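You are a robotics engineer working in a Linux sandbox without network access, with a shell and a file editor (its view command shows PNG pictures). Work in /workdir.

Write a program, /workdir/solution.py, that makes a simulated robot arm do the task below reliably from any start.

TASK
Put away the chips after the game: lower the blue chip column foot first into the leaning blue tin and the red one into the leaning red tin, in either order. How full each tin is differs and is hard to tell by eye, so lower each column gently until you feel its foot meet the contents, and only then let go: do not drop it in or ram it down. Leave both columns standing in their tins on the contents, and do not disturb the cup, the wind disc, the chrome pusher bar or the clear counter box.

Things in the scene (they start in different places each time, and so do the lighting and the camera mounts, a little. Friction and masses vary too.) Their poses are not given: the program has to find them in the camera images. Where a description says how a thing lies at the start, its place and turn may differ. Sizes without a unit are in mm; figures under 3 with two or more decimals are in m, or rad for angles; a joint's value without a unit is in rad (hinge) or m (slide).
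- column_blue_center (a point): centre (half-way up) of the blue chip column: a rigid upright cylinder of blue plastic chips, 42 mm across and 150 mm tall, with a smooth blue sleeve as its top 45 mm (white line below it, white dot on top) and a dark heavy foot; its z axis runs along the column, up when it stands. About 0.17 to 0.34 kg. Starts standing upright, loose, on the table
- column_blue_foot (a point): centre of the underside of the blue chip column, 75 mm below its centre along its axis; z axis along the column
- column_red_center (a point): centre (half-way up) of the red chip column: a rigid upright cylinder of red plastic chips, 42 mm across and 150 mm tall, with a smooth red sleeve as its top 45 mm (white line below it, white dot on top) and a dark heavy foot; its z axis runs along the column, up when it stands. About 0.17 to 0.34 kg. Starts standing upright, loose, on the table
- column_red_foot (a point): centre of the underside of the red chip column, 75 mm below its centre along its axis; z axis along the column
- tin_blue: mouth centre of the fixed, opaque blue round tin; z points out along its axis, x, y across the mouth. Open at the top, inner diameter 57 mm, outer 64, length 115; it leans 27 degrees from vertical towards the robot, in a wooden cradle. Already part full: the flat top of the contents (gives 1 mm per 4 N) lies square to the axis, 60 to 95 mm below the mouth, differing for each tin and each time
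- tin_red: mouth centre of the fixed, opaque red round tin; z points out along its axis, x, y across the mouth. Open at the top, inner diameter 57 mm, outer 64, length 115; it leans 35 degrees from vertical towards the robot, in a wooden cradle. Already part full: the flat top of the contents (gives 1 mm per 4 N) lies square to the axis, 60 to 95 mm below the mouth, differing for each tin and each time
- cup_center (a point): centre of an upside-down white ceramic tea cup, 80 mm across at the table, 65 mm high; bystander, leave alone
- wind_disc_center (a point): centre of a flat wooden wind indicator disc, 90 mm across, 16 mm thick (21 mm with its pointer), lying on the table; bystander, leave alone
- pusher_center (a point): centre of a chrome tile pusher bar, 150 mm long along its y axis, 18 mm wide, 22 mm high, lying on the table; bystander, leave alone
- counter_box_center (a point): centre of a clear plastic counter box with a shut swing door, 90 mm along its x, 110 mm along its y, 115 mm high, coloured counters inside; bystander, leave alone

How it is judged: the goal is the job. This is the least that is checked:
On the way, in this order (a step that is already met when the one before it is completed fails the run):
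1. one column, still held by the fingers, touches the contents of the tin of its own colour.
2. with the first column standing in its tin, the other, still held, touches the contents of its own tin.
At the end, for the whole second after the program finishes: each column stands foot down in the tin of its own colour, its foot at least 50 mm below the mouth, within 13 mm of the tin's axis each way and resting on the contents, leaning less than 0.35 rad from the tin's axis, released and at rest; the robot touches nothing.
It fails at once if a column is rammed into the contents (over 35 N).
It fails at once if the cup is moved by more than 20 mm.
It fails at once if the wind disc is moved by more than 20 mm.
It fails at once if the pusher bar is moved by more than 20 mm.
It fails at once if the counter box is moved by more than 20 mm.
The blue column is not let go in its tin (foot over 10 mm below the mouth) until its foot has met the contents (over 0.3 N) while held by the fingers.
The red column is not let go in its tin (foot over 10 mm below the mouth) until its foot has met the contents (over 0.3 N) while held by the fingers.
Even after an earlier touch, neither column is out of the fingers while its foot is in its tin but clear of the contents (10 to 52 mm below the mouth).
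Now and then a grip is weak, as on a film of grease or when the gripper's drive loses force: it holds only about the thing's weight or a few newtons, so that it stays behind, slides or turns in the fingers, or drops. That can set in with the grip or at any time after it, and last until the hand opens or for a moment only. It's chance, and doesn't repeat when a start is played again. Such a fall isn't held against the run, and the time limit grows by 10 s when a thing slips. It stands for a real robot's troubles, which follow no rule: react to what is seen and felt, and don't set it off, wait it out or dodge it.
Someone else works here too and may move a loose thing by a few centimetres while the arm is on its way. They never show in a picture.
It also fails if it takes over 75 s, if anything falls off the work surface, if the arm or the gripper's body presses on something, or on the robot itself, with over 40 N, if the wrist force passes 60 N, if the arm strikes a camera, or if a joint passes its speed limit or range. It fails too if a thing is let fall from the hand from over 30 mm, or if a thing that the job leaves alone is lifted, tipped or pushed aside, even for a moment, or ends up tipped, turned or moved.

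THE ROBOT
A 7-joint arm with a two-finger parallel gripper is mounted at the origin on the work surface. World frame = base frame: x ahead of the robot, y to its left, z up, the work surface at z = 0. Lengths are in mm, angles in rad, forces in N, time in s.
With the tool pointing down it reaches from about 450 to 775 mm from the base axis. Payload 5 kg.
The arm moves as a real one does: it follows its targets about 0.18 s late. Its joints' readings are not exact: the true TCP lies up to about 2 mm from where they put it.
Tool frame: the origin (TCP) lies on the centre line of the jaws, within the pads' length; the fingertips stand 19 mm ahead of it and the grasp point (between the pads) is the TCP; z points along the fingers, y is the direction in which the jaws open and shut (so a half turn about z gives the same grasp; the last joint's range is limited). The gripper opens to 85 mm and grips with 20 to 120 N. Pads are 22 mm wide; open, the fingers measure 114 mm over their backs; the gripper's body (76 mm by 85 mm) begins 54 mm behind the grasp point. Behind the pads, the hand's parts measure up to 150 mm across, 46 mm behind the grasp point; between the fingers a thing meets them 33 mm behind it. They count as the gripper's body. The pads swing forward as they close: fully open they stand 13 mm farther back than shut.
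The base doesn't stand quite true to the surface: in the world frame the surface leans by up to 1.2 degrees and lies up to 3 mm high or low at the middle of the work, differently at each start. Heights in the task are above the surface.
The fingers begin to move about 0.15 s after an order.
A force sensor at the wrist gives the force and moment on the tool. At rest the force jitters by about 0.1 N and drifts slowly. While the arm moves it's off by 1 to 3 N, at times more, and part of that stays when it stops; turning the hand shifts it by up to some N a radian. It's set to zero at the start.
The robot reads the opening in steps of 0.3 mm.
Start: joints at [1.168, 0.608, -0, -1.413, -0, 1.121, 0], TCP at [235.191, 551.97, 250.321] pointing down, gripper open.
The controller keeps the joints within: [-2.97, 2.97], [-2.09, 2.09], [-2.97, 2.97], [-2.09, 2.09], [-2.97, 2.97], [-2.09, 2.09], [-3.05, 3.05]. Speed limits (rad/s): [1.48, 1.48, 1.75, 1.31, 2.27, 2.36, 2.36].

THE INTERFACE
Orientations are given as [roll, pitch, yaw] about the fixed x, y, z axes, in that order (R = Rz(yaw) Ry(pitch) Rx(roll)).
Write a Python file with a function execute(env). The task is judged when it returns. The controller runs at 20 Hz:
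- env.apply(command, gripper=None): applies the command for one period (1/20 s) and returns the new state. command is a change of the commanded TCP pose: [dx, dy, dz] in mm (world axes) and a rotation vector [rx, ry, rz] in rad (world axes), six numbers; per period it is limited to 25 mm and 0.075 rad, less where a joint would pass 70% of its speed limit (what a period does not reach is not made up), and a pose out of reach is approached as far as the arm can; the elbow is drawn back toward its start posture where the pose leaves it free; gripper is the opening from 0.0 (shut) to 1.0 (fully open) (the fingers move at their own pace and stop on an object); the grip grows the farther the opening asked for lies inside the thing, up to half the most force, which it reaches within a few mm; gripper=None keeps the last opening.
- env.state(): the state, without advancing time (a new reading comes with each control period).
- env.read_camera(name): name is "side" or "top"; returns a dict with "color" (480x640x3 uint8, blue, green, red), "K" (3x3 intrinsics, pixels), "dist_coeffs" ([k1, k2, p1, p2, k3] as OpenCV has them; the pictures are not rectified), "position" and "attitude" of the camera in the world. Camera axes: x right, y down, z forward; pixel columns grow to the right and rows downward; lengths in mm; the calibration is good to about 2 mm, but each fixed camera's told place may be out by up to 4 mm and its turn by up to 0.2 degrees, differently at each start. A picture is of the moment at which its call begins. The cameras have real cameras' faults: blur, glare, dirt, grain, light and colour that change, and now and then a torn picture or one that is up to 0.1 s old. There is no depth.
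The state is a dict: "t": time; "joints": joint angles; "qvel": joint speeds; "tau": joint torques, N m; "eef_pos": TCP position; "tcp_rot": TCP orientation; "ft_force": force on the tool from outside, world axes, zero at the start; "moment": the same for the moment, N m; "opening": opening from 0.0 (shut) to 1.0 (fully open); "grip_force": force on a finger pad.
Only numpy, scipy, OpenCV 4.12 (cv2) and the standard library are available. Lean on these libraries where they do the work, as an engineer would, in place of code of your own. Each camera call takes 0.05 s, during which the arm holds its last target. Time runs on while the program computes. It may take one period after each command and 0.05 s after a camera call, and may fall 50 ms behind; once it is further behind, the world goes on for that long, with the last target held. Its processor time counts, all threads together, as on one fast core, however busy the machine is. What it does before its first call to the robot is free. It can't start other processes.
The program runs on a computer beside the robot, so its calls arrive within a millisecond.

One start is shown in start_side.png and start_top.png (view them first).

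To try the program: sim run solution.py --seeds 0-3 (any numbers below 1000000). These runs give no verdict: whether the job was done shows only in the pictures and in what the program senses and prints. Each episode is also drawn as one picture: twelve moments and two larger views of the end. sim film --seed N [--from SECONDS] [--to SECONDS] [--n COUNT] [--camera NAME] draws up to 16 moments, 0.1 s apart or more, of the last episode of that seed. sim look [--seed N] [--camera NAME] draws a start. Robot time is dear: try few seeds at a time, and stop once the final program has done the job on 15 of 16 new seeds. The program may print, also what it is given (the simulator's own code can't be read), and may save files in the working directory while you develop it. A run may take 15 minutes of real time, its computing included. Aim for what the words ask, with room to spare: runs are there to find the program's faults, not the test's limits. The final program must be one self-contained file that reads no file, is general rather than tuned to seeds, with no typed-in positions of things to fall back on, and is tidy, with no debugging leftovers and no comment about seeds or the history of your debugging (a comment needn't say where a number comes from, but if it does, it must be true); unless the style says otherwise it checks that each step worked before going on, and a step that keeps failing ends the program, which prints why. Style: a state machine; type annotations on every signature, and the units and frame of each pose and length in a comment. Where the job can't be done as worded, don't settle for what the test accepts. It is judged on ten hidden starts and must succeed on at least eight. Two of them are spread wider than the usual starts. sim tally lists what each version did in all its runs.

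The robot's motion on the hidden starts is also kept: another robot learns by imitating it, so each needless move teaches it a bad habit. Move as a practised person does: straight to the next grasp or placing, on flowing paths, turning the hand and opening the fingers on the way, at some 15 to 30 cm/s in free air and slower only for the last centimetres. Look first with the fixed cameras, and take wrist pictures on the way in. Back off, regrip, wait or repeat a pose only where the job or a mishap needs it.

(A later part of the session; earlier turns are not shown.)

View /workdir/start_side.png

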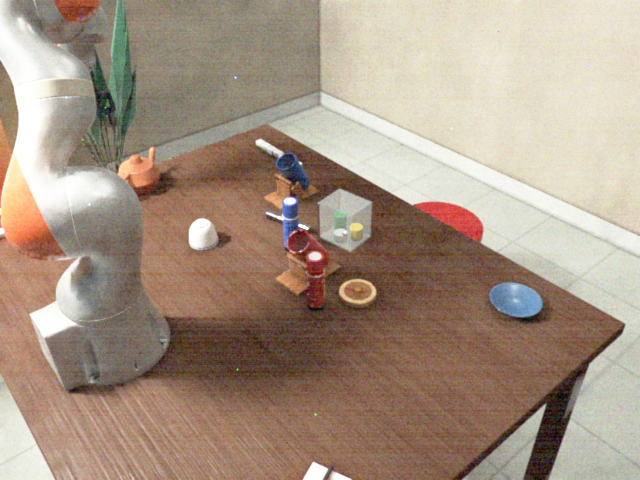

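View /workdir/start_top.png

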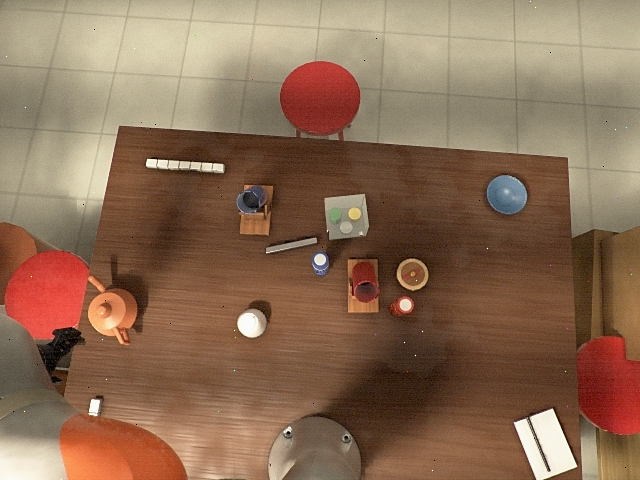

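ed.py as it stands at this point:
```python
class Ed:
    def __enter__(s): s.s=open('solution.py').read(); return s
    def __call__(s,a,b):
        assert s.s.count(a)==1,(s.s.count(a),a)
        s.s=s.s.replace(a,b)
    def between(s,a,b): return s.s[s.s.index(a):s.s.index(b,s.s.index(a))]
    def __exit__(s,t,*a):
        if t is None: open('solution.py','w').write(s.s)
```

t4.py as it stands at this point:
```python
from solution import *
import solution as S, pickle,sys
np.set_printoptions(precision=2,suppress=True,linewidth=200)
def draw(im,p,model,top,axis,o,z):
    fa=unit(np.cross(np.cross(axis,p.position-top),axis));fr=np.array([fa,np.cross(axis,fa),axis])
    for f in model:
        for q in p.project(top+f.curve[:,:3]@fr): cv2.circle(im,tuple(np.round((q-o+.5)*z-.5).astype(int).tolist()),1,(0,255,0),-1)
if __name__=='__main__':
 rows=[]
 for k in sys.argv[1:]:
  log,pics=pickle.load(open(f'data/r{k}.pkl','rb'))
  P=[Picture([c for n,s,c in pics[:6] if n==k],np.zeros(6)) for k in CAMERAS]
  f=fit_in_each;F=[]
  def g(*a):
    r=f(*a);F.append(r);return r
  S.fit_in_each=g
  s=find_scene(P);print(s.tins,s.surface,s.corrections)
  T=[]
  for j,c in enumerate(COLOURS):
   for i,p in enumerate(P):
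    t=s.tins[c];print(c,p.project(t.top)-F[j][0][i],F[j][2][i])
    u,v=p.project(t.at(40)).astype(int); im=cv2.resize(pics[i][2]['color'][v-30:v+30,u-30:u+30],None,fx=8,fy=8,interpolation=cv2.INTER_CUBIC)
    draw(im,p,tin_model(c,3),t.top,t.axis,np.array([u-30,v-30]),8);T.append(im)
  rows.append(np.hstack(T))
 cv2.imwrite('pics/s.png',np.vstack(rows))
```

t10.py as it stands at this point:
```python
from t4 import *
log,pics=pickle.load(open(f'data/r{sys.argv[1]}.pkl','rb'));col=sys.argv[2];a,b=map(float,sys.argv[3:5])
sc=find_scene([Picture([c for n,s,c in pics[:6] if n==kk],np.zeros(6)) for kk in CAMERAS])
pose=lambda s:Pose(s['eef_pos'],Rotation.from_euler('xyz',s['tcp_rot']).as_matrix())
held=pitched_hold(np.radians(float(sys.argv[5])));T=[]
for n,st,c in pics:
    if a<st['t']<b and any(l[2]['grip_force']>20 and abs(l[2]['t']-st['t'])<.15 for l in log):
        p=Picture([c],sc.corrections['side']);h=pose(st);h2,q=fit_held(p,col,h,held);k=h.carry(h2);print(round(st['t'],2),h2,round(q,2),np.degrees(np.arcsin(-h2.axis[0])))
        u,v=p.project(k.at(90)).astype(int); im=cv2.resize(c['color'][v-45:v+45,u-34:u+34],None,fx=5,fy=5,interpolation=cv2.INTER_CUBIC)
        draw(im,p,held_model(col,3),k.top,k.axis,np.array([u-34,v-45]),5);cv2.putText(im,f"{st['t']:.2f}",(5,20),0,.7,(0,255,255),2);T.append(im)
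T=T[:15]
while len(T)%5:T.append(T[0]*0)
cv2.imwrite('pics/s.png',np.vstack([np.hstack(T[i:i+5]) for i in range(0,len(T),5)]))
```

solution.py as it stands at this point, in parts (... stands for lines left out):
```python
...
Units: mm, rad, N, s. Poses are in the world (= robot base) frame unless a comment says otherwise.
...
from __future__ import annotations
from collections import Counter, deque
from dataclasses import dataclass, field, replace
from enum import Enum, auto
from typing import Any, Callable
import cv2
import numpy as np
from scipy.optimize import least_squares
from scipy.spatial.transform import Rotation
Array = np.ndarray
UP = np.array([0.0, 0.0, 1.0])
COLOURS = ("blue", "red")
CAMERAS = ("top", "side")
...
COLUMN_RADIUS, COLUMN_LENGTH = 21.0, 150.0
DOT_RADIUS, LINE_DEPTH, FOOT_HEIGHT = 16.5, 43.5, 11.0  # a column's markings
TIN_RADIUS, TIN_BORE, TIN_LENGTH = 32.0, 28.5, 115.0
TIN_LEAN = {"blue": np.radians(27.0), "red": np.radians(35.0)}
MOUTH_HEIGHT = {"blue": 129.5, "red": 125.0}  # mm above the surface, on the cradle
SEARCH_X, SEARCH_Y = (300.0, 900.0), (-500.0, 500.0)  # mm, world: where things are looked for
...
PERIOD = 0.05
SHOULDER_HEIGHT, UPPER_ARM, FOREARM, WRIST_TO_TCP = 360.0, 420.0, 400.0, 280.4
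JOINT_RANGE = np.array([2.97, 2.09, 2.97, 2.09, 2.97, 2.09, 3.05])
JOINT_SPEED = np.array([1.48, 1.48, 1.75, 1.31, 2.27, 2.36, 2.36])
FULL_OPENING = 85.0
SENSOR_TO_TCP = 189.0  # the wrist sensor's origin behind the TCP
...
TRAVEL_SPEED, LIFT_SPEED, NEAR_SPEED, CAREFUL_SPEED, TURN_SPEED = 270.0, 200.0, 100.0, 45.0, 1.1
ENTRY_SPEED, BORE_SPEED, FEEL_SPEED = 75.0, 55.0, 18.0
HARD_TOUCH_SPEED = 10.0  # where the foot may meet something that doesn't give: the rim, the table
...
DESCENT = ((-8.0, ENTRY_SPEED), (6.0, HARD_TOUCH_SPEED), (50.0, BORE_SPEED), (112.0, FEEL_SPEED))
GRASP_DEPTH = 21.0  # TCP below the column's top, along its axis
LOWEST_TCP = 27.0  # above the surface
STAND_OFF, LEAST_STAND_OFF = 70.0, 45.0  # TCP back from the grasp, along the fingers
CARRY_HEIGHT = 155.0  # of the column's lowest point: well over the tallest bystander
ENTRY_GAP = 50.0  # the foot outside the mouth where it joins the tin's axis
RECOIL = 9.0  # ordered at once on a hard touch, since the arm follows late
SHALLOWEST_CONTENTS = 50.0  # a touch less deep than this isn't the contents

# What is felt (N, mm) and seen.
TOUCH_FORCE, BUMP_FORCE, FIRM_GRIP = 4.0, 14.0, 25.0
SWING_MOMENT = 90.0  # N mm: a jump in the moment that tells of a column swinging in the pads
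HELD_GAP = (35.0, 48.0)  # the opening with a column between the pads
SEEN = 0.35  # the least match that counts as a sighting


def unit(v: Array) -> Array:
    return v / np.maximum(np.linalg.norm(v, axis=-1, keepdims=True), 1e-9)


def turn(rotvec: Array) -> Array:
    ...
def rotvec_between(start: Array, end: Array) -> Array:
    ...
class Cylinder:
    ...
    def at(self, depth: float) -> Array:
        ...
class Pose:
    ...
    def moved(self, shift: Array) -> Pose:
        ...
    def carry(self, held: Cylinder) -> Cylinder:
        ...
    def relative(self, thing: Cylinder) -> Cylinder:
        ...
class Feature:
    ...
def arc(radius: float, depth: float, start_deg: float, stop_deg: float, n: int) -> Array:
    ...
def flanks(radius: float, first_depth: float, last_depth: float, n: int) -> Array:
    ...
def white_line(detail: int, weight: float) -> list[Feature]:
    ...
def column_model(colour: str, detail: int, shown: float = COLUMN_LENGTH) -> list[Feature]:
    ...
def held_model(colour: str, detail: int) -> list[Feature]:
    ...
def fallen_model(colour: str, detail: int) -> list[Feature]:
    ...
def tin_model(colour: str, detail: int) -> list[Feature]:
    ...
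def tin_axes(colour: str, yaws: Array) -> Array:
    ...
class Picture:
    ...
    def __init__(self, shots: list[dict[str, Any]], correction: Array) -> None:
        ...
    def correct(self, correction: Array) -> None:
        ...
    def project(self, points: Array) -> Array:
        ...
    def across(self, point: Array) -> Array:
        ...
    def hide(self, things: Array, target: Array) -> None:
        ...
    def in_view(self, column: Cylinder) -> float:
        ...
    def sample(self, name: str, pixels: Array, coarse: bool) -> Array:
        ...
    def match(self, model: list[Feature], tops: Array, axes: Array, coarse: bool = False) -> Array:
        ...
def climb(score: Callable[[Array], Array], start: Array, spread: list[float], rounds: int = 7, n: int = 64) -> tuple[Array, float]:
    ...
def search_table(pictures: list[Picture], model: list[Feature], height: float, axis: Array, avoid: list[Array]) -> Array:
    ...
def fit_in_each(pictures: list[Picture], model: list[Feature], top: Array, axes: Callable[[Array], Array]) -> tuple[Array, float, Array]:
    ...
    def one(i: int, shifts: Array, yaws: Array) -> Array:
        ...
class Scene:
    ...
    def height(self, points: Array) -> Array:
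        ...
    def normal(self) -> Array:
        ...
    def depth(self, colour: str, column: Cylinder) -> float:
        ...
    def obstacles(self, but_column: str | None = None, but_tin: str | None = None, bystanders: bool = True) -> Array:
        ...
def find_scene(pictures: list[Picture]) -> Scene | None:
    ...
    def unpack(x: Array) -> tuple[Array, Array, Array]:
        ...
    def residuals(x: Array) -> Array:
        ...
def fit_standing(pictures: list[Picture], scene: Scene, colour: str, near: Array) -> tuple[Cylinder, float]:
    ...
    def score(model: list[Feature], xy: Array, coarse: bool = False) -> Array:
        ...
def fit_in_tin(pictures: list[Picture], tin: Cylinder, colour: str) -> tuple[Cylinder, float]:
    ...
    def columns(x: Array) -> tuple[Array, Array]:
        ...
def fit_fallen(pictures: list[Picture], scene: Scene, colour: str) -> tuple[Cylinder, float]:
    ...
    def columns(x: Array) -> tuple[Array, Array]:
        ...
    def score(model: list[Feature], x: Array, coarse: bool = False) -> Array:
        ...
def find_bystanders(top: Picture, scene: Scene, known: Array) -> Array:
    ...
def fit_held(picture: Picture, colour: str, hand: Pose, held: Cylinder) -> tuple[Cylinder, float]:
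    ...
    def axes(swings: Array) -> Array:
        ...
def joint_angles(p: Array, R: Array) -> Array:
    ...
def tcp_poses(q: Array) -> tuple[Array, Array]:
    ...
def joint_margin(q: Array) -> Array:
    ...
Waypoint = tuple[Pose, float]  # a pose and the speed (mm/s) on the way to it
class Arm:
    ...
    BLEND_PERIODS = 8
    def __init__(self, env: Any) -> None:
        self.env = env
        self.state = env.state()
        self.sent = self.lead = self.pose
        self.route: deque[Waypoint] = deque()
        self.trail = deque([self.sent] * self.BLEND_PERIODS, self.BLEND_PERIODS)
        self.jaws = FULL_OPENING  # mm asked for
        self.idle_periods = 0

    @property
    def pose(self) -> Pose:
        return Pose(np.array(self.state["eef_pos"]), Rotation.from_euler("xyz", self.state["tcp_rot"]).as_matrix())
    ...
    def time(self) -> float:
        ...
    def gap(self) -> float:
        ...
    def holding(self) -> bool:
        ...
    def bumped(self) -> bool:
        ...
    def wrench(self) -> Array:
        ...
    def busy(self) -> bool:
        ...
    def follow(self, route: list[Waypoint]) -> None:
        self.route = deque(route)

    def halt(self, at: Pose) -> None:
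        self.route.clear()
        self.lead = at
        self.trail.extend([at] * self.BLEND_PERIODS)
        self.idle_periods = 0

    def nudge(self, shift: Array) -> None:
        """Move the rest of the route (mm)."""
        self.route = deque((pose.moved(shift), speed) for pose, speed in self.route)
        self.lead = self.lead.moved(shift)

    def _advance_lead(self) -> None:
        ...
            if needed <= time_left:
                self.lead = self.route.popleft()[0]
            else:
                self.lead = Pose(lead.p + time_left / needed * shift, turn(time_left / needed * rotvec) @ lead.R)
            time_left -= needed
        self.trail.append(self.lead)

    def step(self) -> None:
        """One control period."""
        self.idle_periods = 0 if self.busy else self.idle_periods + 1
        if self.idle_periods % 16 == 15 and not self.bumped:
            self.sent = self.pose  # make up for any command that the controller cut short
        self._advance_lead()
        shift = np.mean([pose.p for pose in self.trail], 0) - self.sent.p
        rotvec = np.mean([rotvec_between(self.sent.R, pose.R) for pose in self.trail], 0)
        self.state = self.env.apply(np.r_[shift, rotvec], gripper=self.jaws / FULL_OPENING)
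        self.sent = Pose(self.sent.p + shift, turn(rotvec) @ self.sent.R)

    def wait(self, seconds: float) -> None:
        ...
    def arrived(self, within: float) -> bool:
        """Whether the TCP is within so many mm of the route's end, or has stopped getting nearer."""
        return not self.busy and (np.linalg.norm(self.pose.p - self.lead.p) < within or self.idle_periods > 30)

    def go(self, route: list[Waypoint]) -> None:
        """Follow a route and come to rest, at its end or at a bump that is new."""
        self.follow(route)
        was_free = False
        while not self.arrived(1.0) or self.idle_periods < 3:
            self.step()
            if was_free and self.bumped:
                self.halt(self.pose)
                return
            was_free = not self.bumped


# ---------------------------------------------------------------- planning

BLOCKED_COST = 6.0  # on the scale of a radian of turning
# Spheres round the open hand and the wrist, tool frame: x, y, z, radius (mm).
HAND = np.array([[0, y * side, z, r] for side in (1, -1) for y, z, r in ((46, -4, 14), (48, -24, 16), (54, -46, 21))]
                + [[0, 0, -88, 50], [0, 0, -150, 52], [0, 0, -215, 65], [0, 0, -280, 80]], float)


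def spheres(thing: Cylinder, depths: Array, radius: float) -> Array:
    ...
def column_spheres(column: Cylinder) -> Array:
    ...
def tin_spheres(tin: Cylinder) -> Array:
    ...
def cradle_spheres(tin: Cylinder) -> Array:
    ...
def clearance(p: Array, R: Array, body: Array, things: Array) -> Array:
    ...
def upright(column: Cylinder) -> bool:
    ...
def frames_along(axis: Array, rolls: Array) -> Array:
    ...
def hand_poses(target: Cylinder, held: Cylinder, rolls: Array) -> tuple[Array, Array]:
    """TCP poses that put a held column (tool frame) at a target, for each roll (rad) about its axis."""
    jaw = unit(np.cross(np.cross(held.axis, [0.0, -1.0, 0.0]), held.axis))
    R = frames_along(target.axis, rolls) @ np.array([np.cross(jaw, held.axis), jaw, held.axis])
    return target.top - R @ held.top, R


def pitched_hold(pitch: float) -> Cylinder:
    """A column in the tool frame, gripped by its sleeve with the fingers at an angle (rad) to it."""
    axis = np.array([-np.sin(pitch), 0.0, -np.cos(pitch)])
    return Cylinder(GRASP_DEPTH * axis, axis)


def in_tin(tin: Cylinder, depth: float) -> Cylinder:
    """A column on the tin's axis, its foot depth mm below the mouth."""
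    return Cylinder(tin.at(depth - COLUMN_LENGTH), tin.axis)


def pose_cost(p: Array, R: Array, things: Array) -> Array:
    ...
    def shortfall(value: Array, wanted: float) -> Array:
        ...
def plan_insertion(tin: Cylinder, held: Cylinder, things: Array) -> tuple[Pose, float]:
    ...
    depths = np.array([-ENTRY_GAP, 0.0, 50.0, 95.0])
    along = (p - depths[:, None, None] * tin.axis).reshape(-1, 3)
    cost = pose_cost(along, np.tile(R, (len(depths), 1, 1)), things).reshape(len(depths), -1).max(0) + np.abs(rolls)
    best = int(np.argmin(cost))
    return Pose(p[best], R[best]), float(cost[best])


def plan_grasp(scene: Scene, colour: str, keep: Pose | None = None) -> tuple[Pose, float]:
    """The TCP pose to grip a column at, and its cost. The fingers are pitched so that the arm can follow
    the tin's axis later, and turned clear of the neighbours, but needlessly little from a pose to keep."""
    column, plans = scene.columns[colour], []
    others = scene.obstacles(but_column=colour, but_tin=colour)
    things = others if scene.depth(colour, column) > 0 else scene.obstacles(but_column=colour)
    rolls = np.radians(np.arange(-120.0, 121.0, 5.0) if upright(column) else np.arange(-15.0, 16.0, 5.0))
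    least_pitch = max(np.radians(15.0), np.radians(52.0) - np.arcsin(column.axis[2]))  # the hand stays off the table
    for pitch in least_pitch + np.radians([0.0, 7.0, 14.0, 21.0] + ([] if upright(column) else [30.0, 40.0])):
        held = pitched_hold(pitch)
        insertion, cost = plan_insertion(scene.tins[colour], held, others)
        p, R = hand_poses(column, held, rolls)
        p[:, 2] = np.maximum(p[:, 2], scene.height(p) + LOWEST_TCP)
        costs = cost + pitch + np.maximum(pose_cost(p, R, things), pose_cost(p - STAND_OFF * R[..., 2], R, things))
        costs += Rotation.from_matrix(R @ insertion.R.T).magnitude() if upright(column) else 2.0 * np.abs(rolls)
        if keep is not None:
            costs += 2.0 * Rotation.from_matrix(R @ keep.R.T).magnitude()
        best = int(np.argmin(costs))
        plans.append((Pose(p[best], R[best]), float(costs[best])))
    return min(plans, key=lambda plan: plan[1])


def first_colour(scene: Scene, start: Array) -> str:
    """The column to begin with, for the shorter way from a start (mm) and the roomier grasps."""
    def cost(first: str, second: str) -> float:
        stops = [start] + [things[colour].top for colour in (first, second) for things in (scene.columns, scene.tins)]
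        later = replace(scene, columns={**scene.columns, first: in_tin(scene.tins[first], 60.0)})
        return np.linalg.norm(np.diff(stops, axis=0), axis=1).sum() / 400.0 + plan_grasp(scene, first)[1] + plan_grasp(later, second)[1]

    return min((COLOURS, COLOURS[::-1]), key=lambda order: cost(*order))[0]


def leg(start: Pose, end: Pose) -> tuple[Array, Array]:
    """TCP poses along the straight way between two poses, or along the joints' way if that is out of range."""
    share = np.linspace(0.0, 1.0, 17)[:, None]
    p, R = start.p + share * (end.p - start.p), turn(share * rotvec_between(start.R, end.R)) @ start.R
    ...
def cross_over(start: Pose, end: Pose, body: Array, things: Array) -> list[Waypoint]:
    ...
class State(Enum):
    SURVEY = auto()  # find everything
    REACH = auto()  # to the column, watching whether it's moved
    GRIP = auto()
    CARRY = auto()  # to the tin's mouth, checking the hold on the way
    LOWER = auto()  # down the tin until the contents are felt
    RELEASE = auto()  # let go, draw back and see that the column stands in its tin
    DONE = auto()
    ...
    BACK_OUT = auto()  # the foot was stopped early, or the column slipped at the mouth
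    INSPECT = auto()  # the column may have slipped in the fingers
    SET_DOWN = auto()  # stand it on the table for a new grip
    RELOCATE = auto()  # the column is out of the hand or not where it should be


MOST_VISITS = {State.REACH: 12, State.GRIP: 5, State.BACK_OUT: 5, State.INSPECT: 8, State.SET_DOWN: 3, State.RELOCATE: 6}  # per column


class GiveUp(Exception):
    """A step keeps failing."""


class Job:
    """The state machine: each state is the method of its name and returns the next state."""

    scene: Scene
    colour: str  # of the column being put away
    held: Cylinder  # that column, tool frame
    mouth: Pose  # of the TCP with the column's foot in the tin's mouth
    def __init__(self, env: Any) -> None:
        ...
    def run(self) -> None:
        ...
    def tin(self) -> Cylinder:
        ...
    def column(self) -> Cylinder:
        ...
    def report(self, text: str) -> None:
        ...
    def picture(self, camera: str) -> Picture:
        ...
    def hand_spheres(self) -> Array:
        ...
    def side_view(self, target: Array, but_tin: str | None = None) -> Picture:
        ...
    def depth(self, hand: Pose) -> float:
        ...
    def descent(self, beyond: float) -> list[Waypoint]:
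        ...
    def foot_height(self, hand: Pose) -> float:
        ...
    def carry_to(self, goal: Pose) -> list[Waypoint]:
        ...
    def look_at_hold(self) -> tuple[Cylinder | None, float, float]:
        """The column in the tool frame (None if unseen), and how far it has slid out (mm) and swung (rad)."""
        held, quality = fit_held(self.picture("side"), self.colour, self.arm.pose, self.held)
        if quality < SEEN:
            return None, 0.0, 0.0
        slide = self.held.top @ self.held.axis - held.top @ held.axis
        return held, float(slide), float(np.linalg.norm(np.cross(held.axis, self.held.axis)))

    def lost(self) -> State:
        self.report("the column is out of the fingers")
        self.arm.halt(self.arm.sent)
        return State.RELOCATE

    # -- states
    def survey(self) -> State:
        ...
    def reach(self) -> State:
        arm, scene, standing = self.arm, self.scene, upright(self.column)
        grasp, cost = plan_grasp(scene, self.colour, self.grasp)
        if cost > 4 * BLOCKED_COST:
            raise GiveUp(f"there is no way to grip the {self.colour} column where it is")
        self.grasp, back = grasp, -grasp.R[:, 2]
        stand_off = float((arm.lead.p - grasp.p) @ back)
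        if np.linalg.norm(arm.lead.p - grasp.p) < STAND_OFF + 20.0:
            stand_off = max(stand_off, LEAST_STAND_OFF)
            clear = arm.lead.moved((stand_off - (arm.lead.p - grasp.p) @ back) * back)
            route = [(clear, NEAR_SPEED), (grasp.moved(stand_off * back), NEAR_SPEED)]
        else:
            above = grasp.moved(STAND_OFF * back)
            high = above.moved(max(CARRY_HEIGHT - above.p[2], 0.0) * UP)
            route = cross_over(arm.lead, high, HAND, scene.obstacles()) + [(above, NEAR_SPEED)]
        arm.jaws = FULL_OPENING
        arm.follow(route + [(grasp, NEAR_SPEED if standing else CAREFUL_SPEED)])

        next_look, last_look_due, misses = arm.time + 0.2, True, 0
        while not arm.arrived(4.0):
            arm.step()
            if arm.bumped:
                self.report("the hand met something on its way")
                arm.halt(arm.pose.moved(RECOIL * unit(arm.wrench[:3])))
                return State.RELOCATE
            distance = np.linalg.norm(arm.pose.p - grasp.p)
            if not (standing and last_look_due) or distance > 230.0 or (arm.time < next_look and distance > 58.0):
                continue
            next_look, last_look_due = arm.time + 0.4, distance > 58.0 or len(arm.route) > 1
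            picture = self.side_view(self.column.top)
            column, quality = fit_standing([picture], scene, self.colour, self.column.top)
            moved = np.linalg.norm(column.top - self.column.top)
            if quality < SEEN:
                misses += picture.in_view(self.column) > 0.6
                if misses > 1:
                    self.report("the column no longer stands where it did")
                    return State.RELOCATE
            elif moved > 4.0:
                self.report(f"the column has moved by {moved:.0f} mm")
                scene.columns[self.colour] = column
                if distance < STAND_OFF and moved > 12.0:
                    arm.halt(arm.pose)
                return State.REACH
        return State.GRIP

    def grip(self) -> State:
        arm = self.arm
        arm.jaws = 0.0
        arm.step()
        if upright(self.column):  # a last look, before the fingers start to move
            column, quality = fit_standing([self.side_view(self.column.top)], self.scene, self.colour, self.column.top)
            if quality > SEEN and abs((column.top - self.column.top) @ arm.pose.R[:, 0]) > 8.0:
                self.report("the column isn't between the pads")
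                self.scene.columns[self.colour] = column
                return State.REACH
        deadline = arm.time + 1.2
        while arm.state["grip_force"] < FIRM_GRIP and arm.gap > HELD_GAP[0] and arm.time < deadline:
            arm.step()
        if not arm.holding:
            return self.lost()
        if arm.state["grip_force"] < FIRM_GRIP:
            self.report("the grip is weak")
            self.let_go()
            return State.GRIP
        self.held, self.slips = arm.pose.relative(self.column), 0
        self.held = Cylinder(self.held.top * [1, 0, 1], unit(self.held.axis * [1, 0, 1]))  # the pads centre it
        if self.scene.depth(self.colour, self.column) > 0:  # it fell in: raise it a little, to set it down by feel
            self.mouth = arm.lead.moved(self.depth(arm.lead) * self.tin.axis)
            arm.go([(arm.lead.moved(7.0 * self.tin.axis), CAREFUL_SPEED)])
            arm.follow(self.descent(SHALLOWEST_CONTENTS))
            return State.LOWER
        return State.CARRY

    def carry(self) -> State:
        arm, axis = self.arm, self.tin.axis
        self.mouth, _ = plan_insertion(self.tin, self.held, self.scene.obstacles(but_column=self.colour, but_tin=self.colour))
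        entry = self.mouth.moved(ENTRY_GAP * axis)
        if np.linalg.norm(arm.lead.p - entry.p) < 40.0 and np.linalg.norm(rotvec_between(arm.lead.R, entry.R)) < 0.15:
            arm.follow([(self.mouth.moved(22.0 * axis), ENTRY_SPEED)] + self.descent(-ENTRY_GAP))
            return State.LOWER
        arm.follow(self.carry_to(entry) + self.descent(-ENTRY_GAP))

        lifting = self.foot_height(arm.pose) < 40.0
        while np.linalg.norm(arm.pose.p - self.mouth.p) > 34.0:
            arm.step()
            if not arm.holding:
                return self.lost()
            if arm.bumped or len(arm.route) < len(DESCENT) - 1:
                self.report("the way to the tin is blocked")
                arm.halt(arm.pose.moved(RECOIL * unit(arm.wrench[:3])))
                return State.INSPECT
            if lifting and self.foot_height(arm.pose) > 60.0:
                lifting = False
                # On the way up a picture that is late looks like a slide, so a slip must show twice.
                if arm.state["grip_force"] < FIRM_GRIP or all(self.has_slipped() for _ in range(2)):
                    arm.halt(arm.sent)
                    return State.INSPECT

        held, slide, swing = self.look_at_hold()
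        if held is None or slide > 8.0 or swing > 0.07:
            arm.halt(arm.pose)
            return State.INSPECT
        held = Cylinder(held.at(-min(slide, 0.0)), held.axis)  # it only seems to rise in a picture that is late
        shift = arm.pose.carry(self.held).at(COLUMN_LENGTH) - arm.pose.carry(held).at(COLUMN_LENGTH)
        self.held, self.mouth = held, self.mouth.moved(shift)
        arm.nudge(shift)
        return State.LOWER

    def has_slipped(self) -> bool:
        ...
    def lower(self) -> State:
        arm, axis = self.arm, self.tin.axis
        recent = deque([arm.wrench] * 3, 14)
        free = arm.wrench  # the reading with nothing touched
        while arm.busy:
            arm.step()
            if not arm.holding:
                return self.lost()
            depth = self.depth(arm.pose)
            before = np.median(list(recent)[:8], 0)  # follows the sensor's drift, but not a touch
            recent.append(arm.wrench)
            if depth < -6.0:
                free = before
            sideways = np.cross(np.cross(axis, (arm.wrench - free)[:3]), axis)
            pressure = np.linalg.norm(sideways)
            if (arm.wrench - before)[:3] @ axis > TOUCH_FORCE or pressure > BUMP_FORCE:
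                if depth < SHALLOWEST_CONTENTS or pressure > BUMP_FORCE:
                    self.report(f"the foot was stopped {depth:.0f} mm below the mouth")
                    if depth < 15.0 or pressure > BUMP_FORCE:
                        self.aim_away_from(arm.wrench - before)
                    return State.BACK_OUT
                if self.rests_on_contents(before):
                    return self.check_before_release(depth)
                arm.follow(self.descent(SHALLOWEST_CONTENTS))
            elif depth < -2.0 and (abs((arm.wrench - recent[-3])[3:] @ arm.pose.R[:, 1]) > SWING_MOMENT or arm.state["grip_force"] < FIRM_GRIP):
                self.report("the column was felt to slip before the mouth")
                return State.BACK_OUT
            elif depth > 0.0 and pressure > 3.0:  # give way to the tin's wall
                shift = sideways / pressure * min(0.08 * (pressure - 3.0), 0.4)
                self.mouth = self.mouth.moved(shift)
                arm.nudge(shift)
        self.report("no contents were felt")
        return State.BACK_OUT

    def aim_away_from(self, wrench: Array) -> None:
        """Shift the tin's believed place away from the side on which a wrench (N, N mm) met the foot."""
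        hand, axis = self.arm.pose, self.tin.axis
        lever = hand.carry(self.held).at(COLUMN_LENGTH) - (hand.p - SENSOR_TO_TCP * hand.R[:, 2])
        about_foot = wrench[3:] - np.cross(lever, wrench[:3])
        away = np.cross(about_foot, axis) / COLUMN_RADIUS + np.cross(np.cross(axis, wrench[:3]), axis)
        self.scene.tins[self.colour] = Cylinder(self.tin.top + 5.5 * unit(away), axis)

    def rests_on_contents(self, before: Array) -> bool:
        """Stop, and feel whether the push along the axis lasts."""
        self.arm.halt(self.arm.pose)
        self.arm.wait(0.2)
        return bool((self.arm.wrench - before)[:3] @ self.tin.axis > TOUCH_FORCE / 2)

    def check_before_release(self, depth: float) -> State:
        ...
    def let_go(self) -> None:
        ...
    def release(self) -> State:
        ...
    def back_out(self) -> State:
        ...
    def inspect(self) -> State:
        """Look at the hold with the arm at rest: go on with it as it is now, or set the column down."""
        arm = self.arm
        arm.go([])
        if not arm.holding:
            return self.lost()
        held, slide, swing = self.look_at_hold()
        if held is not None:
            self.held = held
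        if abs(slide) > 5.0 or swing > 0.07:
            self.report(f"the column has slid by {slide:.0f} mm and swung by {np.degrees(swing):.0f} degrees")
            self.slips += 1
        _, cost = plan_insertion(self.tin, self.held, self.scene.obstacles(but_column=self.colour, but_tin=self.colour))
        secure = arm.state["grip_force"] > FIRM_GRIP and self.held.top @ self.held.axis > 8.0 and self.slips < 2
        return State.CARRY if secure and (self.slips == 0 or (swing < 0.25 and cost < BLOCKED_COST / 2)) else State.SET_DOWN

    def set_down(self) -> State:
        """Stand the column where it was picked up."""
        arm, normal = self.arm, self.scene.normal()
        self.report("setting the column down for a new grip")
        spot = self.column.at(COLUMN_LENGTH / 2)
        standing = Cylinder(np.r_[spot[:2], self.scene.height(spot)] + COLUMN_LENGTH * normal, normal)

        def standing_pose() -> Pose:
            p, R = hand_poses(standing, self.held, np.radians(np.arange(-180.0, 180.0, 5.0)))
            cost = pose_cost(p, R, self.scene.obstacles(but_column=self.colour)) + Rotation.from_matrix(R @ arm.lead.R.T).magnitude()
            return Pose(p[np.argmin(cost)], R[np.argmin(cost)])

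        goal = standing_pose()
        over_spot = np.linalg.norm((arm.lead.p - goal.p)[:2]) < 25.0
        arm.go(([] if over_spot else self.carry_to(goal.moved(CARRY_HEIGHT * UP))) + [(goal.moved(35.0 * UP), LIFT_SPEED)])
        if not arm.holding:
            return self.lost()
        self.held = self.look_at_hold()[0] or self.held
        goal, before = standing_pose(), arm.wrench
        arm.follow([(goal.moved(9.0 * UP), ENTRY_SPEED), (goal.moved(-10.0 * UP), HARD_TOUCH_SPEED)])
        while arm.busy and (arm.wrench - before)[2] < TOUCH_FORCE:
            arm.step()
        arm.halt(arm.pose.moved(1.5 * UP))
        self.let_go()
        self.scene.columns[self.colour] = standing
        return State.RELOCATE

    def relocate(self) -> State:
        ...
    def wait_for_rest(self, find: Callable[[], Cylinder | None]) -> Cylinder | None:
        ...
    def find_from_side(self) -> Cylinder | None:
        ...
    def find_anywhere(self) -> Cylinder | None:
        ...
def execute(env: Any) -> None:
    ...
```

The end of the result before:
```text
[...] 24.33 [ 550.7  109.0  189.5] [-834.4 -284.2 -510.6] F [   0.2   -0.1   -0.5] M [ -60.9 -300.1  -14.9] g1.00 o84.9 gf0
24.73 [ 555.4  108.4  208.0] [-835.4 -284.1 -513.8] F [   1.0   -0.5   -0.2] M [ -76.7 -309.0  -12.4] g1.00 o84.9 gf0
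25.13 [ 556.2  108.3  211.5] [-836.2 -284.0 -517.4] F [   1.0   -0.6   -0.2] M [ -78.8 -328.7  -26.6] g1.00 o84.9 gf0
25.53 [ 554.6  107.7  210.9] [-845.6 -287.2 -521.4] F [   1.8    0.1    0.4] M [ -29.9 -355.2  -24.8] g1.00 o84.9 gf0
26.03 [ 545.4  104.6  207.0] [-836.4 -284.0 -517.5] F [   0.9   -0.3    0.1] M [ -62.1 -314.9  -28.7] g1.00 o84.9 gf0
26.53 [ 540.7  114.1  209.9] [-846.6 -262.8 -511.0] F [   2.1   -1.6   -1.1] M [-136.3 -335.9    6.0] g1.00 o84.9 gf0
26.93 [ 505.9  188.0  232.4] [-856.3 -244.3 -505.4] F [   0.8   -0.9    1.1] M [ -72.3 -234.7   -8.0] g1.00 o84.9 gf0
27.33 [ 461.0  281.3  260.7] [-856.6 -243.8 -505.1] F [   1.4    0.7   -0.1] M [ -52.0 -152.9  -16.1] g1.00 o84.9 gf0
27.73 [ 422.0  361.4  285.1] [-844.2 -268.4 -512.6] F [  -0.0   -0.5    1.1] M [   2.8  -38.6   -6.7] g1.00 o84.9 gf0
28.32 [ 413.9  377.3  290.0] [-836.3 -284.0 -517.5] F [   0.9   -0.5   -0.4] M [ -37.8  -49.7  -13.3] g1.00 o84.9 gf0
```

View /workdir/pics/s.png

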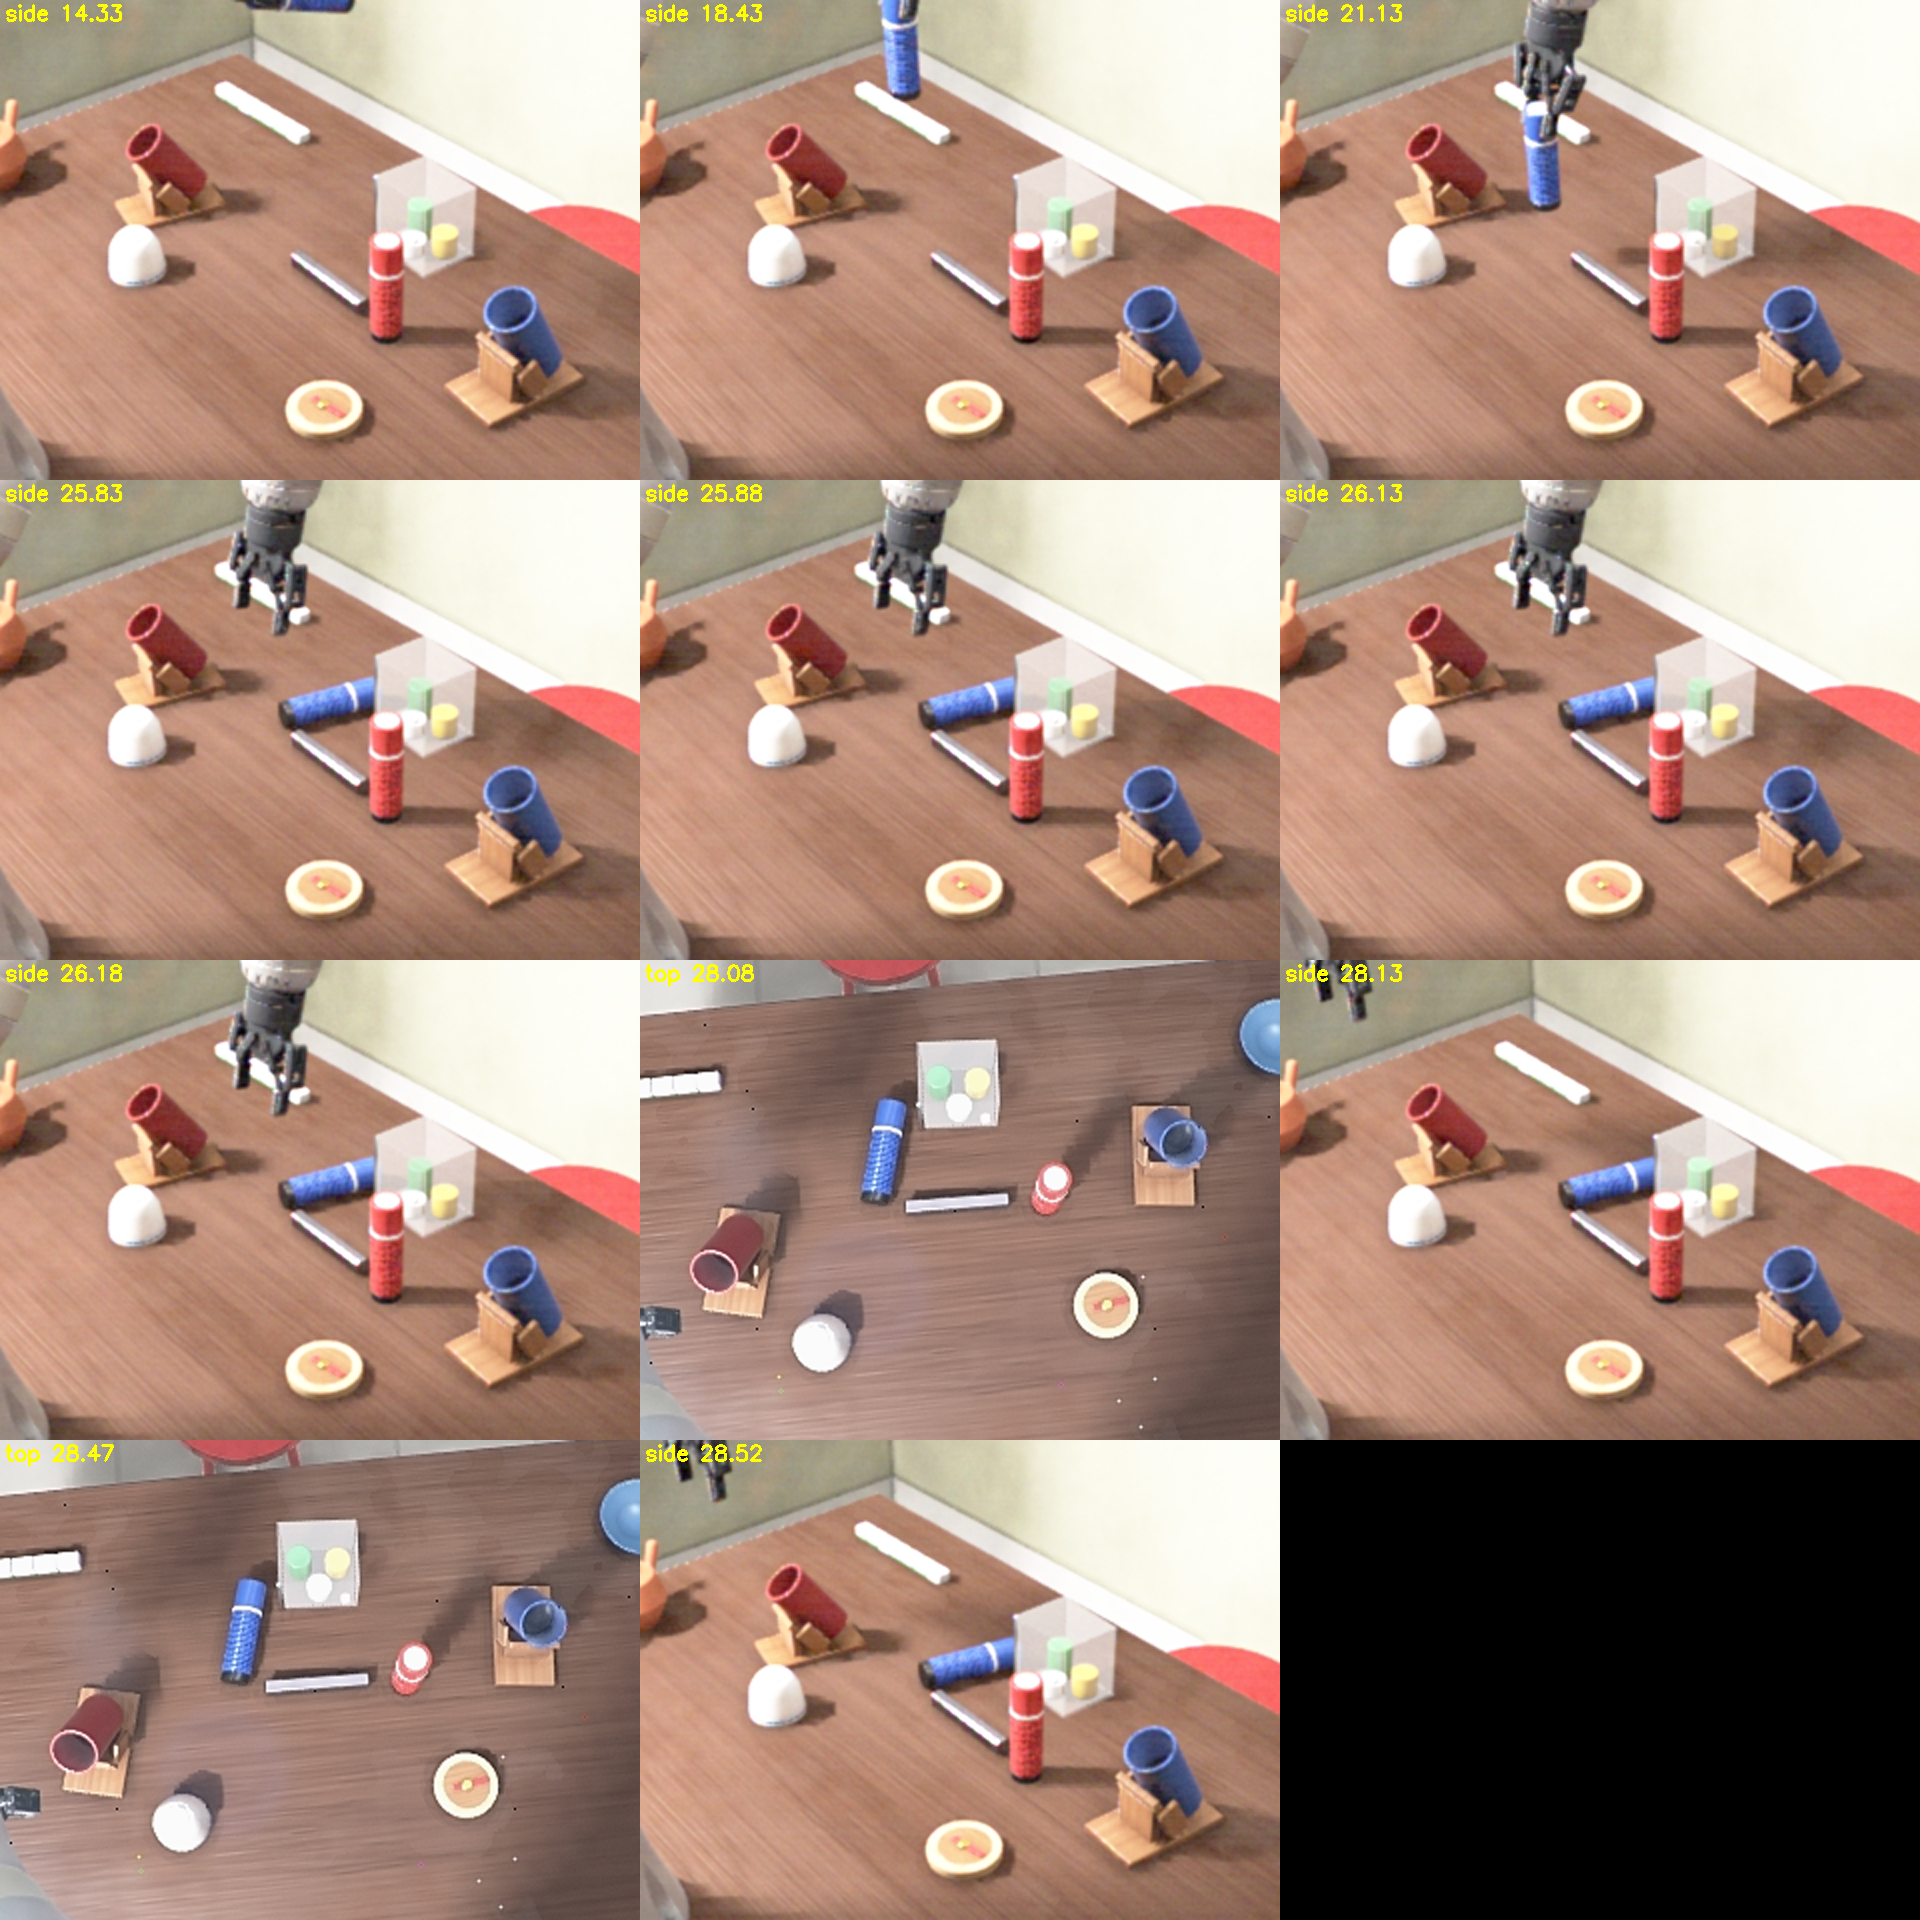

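```bash
cd /workdir; python3 - <<'E'
from ed import Ed
with Ed() as r:
    r('''class GiveUp(Exception):
    """A step keeps failing."""


''','')
    r('def unit(','''class GiveUp(Exception):
    """A step keeps failing."""


def unit(''')
    r('''        if self.idle_periods % 16 == 15 and not self.bumped:
            self.sent = self.pose  # make up for any command that the controller cut short
''','''        if self.idle_periods == 14 and np.linalg.norm(self.pose.p - self.lead.p) > 1.0:
            self._make_up()
''')
    r('''    def step(self)''','''    def _make_up(self) -> None:
        """The arm is at rest off its target, so the controller cut a command short: go the rest."""
        self.shortfalls += 1
        if self.shortfalls > 3:
            raise GiveUp("the arm doesn't get to where it is sent")
        goal, self.sent = self.lead, self.pose
        self.halt(self.sent)
        self.route.append((goal, NEAR_SPEED))

    def step(self)''')
    r('''        self.idle_periods = 0

    @property
    def pose''','''        self.idle_periods = 0
        self.shortfalls = 0  # on the present route

    @property
    def pose''')
    r('self.route = deque(route)\n','self.route, self.shortfalls = deque(route), 0\n')
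    r('''route's end, or has stopped getting nearer."""''','''route's end."""''')
    r('not self.busy and (np.linalg.norm(self.pose.p - self.lead.p) < within or self.idle_periods > 30)','not self.busy and bool(np.linalg.norm(self.pose.p - self.lead.p) <= within)')
    r('''                self.halt(self.pose)
                return
''','''                self.recoil()
''')
    r('''    def nudge(self''','''    def recoil(self) -> None:
        """Give way to a bump at once."""
        self.halt(self.pose.moved(RECOIL * unit(self.wrench[:3])))

    def nudge(self''')
    r.s=r.s.replace('arm.halt(arm.pose.moved(RECOIL * unit(arm.wrench[:3])))','arm.recoil()')
    r(r.between('def pitched_hold','def in_tin'),'''def pitched_hold(pitch: float, depth: float) -> Cylinder:
    """A column in the tool frame, gripped depth mm below its top with the fingers at an angle (rad) to it."""
    axis = np.array([-np.sin(pitch), 0.0, -np.cos(pitch)])
    return Cylinder(depth * axis, axis)


''')
    r(r.between('def plan_grasp','def first_colour'),'''def plan_grasp(scene: Scene, colour: str, keep: Pose | None = None) -> tuple[Pose, float]:
    """The TCP pose to grip a column at, and its cost. The fingers are pitched so that the arm can follow
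    the tin's axis later, and turned clear of the neighbours, with as little change from a pose to keep
    as will do. A fallen column whose sleeve can't be got at is gripped lower, to be stood up first."""
    column, plans = scene.columns[colour], []
    others = scene.obstacles(but_column=colour, but_tin=colour)
    inside = scene.depth(colour, column) > 0
    things = others if inside else scene.obstacles(but_column=colour)
    rolls = np.radians(np.arange(-120.0, 121.0, 5.0) if upright(column) else np.arange(-15.0, 16.0, 5.0))
    if upright(column) or inside:
        holds = [(pitch, GRASP_DEPTH) for pitch in np.radians([15.0, 22.0, 29.0, 36.0])]
    else:  # steep enough for the hand to stay off the table
        holds = [(max(pitch - np.arcsin(column.axis[2]), 0.25), GRASP_DEPTH) for pitch in np.radians([52.0, 60.0, 70.0, 80.0])]
        holds += [(pitch, depth) for pitch in np.radians([65.0, 75.0]) for depth in (45.0, 65.0, 85.0)]
    for pitch, depth in holds:
        held = pitched_hold(pitch, depth)
        insertion, cost = plan_insertion(scene.tins[colour], held, others)
        if not upright(column):
            cost = min(cost, REGRIP_COST) if depth == GRASP_DEPTH else REGRIP_COST + depth / COLUMN_LENGTH
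        p, R = hand_poses(column, held, rolls)
        p[:, 2] = np.maximum(p[:, 2], scene.height(p) + LOWEST_TCP)
        costs = cost + pitch + np.maximum(pose_cost(p, R, things), pose_cost(p - STAND_OFF * R[..., 2], R, things))
        costs += Rotation.from_matrix(R @ insertion.R.T).magnitude() if upright(column) else 2.0 * np.abs(rolls)
        if keep is not None:
            costs += 2.0 * Rotation.from_matrix(R @ keep.R.T).magnitude()
        best = int(np.argmin(costs))
        plans.append((Pose(p[best], R[best]), float(costs[best])))
    return min(plans, key=lambda plan: plan[1])


''')
    r('BLOCKED_COST = 6.0  # on the scale of a radian of turning','BLOCKED_COST, REGRIP_COST = 6.0, 3.0  # a radian of turning the hand costs 1')
    r('''        grasp, cost = plan_grasp(scene, self.colour, self.grasp)
        if cost > 4 * BLOCKED_COST:''','''        grasp, cost = plan_grasp(scene, self.colour, self.grasp)
        if cost > 2 * BLOCKED_COST:''')
    r('''            return State.LOWER
        return State.CARRY
''','''            return State.LOWER
        return State.CARRY if upright(self.column) or self.hold_will_do() else State.SET_DOWN
''')
    r('''    def lost(self)''','''    def plan_mouth(self) -> tuple[Pose, float]:
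        return plan_insertion(self.tin, self.held, self.scene.obstacles(but_column=self.colour, but_tin=self.colour))

    def hold_will_do(self) -> bool:
        """Whether the column is held by its sleeve, and at an angle at which the arm can lower it."""
        return 8.0 < self.held.top @ self.held.axis < GRASP_DEPTH + 7.0 and self.plan_mouth()[1] < REGRIP_COST

    def lost(self)''')
    r('self.mouth, _ = plan_insertion(self.tin, self.held, self.scene.obstacles(but_column=self.colour, but_tin=self.colour))','self.mouth, _ = self.plan_mouth()')
    r(r.between('        if abs(slide) > 5.0 or','    def set_down'),'''        if slide > 6.0 or swing > SWUNG:
            self.report(f"the column has slid by {slide:.0f} mm and swung by {np.degrees(swing):.0f} degrees")
            self.slips += 1
        secure = arm.state["grip_force"] > FIRM_GRIP and self.slips < 2
        return State.CARRY if secure and (self.slips == 0 or self.hold_will_do()) else State.SET_DOWN

''')
    r('swing > 0.07:','swing > SWUNG:')
    r('SEEN = 0.35','SWUNG = 0.07  # rad: a turn in the pads that is more than the picture\'s error\nSEEN = 0.35')
    r('''        while arm.busy and (arm.wrench - before)[2] < TOUCH_FORCE:
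            arm.step()
''','''        while (arm.wrench - before)[2] < TOUCH_FORCE or self.foot_height(arm.pose) > 20.0:
            if not arm.holding:
                return self.lost()
            if not arm.busy:
                raise GiveUp("the table isn't felt under the column")
            arm.step()
''')
    r('(goal.moved(-10.0 * UP), HARD','(goal.moved(-25.0 * UP), HARD')
    r('TOUCH_FORCE, BUMP_FORCE, FIRM_GRIP = 4.0,','TOUCH_FORCE, BUMP_FORCE, FIRM_GRIP = 3.0,')
    r('''            if (arm.wrench - before)[:3] @ axis > TOUCH_FORCE or pressure''','''            rubbing = WALL_FRICTION * pressure
            if (arm.wrench - before)[:3] @ axis > TOUCH_FORCE + rubbing or pressure''')
    r('self.rests_on_contents(before):','self.rests_on_contents(before, rubbing):')
    r('def rests_on_contents(self, before: Array)','def rests_on_contents(self, before: Array, rubbing: float)')
    r('"""Stop, and feel whether the push along the axis lasts."""','"""Stop, and feel whether the push along the axis lasts and is more than the wall\'s rubbing (N)."""')
    r('> TOUCH_FORCE / 2)','> 0.6 * TOUCH_FORCE + rubbing)')
    r('SWING_MOMENT = 90.0','WALL_FRICTION = 0.5  # the share of a sideways force that is allowed for along the axis\nSWING_MOMENT = 90.0')
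E
sed -i 's/pitched_hold(np.radians(float(sys.argv\[5\])))/pitched_hold(np.radians(float(sys.argv[5])),21.)/' t10.py
cat > t12.py <<'E'
from t4 import *
import time
k=sys.argv[1];col=sys.argv[2]
log,pics=pickle.load(open(f'data/r{k}.pkl','rb'))
sc=find_scene([Picture([c for n,s,c in pics[:6] if n==kk],np.zeros(6)) for kk in CAMERAS])
i=[i for i,p in enumerate(pics) if p[0]=='top'][int(sys.argv[3]) if len(sys.argv)>3 else -1]
class Env:
    def state(s):return pics[i][1]
    def read_camera(s,n):return pics[i+(n=='side')][2]
j=Job(Env());j.scene=sc;j.colour=col;t=time.process_time();c=j.find_anywhere();print(c,time.process_time()-t,len(sc.bystanders));sc.columns[col]=c
t=time.process_time();g,cost=plan_grasp(sc,col);print(g.p,g.relative(c),cost,time.process_time()-t,clearance(g.p[None],g.R[None],HAND,sc.obstacles(col)),joint_angles(g.p,g.R))
T=[]
for n in CAMERAS:
    p=j.picture(n);im=cv2.resize(Env().read_camera(n)['color'],None,fx=2,fy=2,interpolation=cv2.INTER_CUBIC)
    draw(im,p,fallen_model(col,3),c.top,c.axis,np.zeros(2),2)
    for q in p.project(sc.bystanders[:,:3]):cv2.circle(im,tuple((q*2).astype(int).tolist()),1,(255,0,255),-1)
    T.append(im[150:750,200:1100])
cv2.imwrite('pics/s.png',np.hstack(T))
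E
python3 t12.py 169146 blue
```

View /workdir/pics/s.png

```text
Cylinder(top=array([731.02,  87.07,  22.39]), axis=array([ 0.97, -0.24, -0.01])) 0.22696665800000027 689
[648.62 107.89  28.42] Cylinder(top=array([-83.37,   1.25, -17.52]), axis=array([-0.97, -0.  , -0.26])) 5.399262381260713 0.034531154000000175 [22.15] [ 0.21  1.29  0.   -0.77 -0.11  1.45 -2.62]
```

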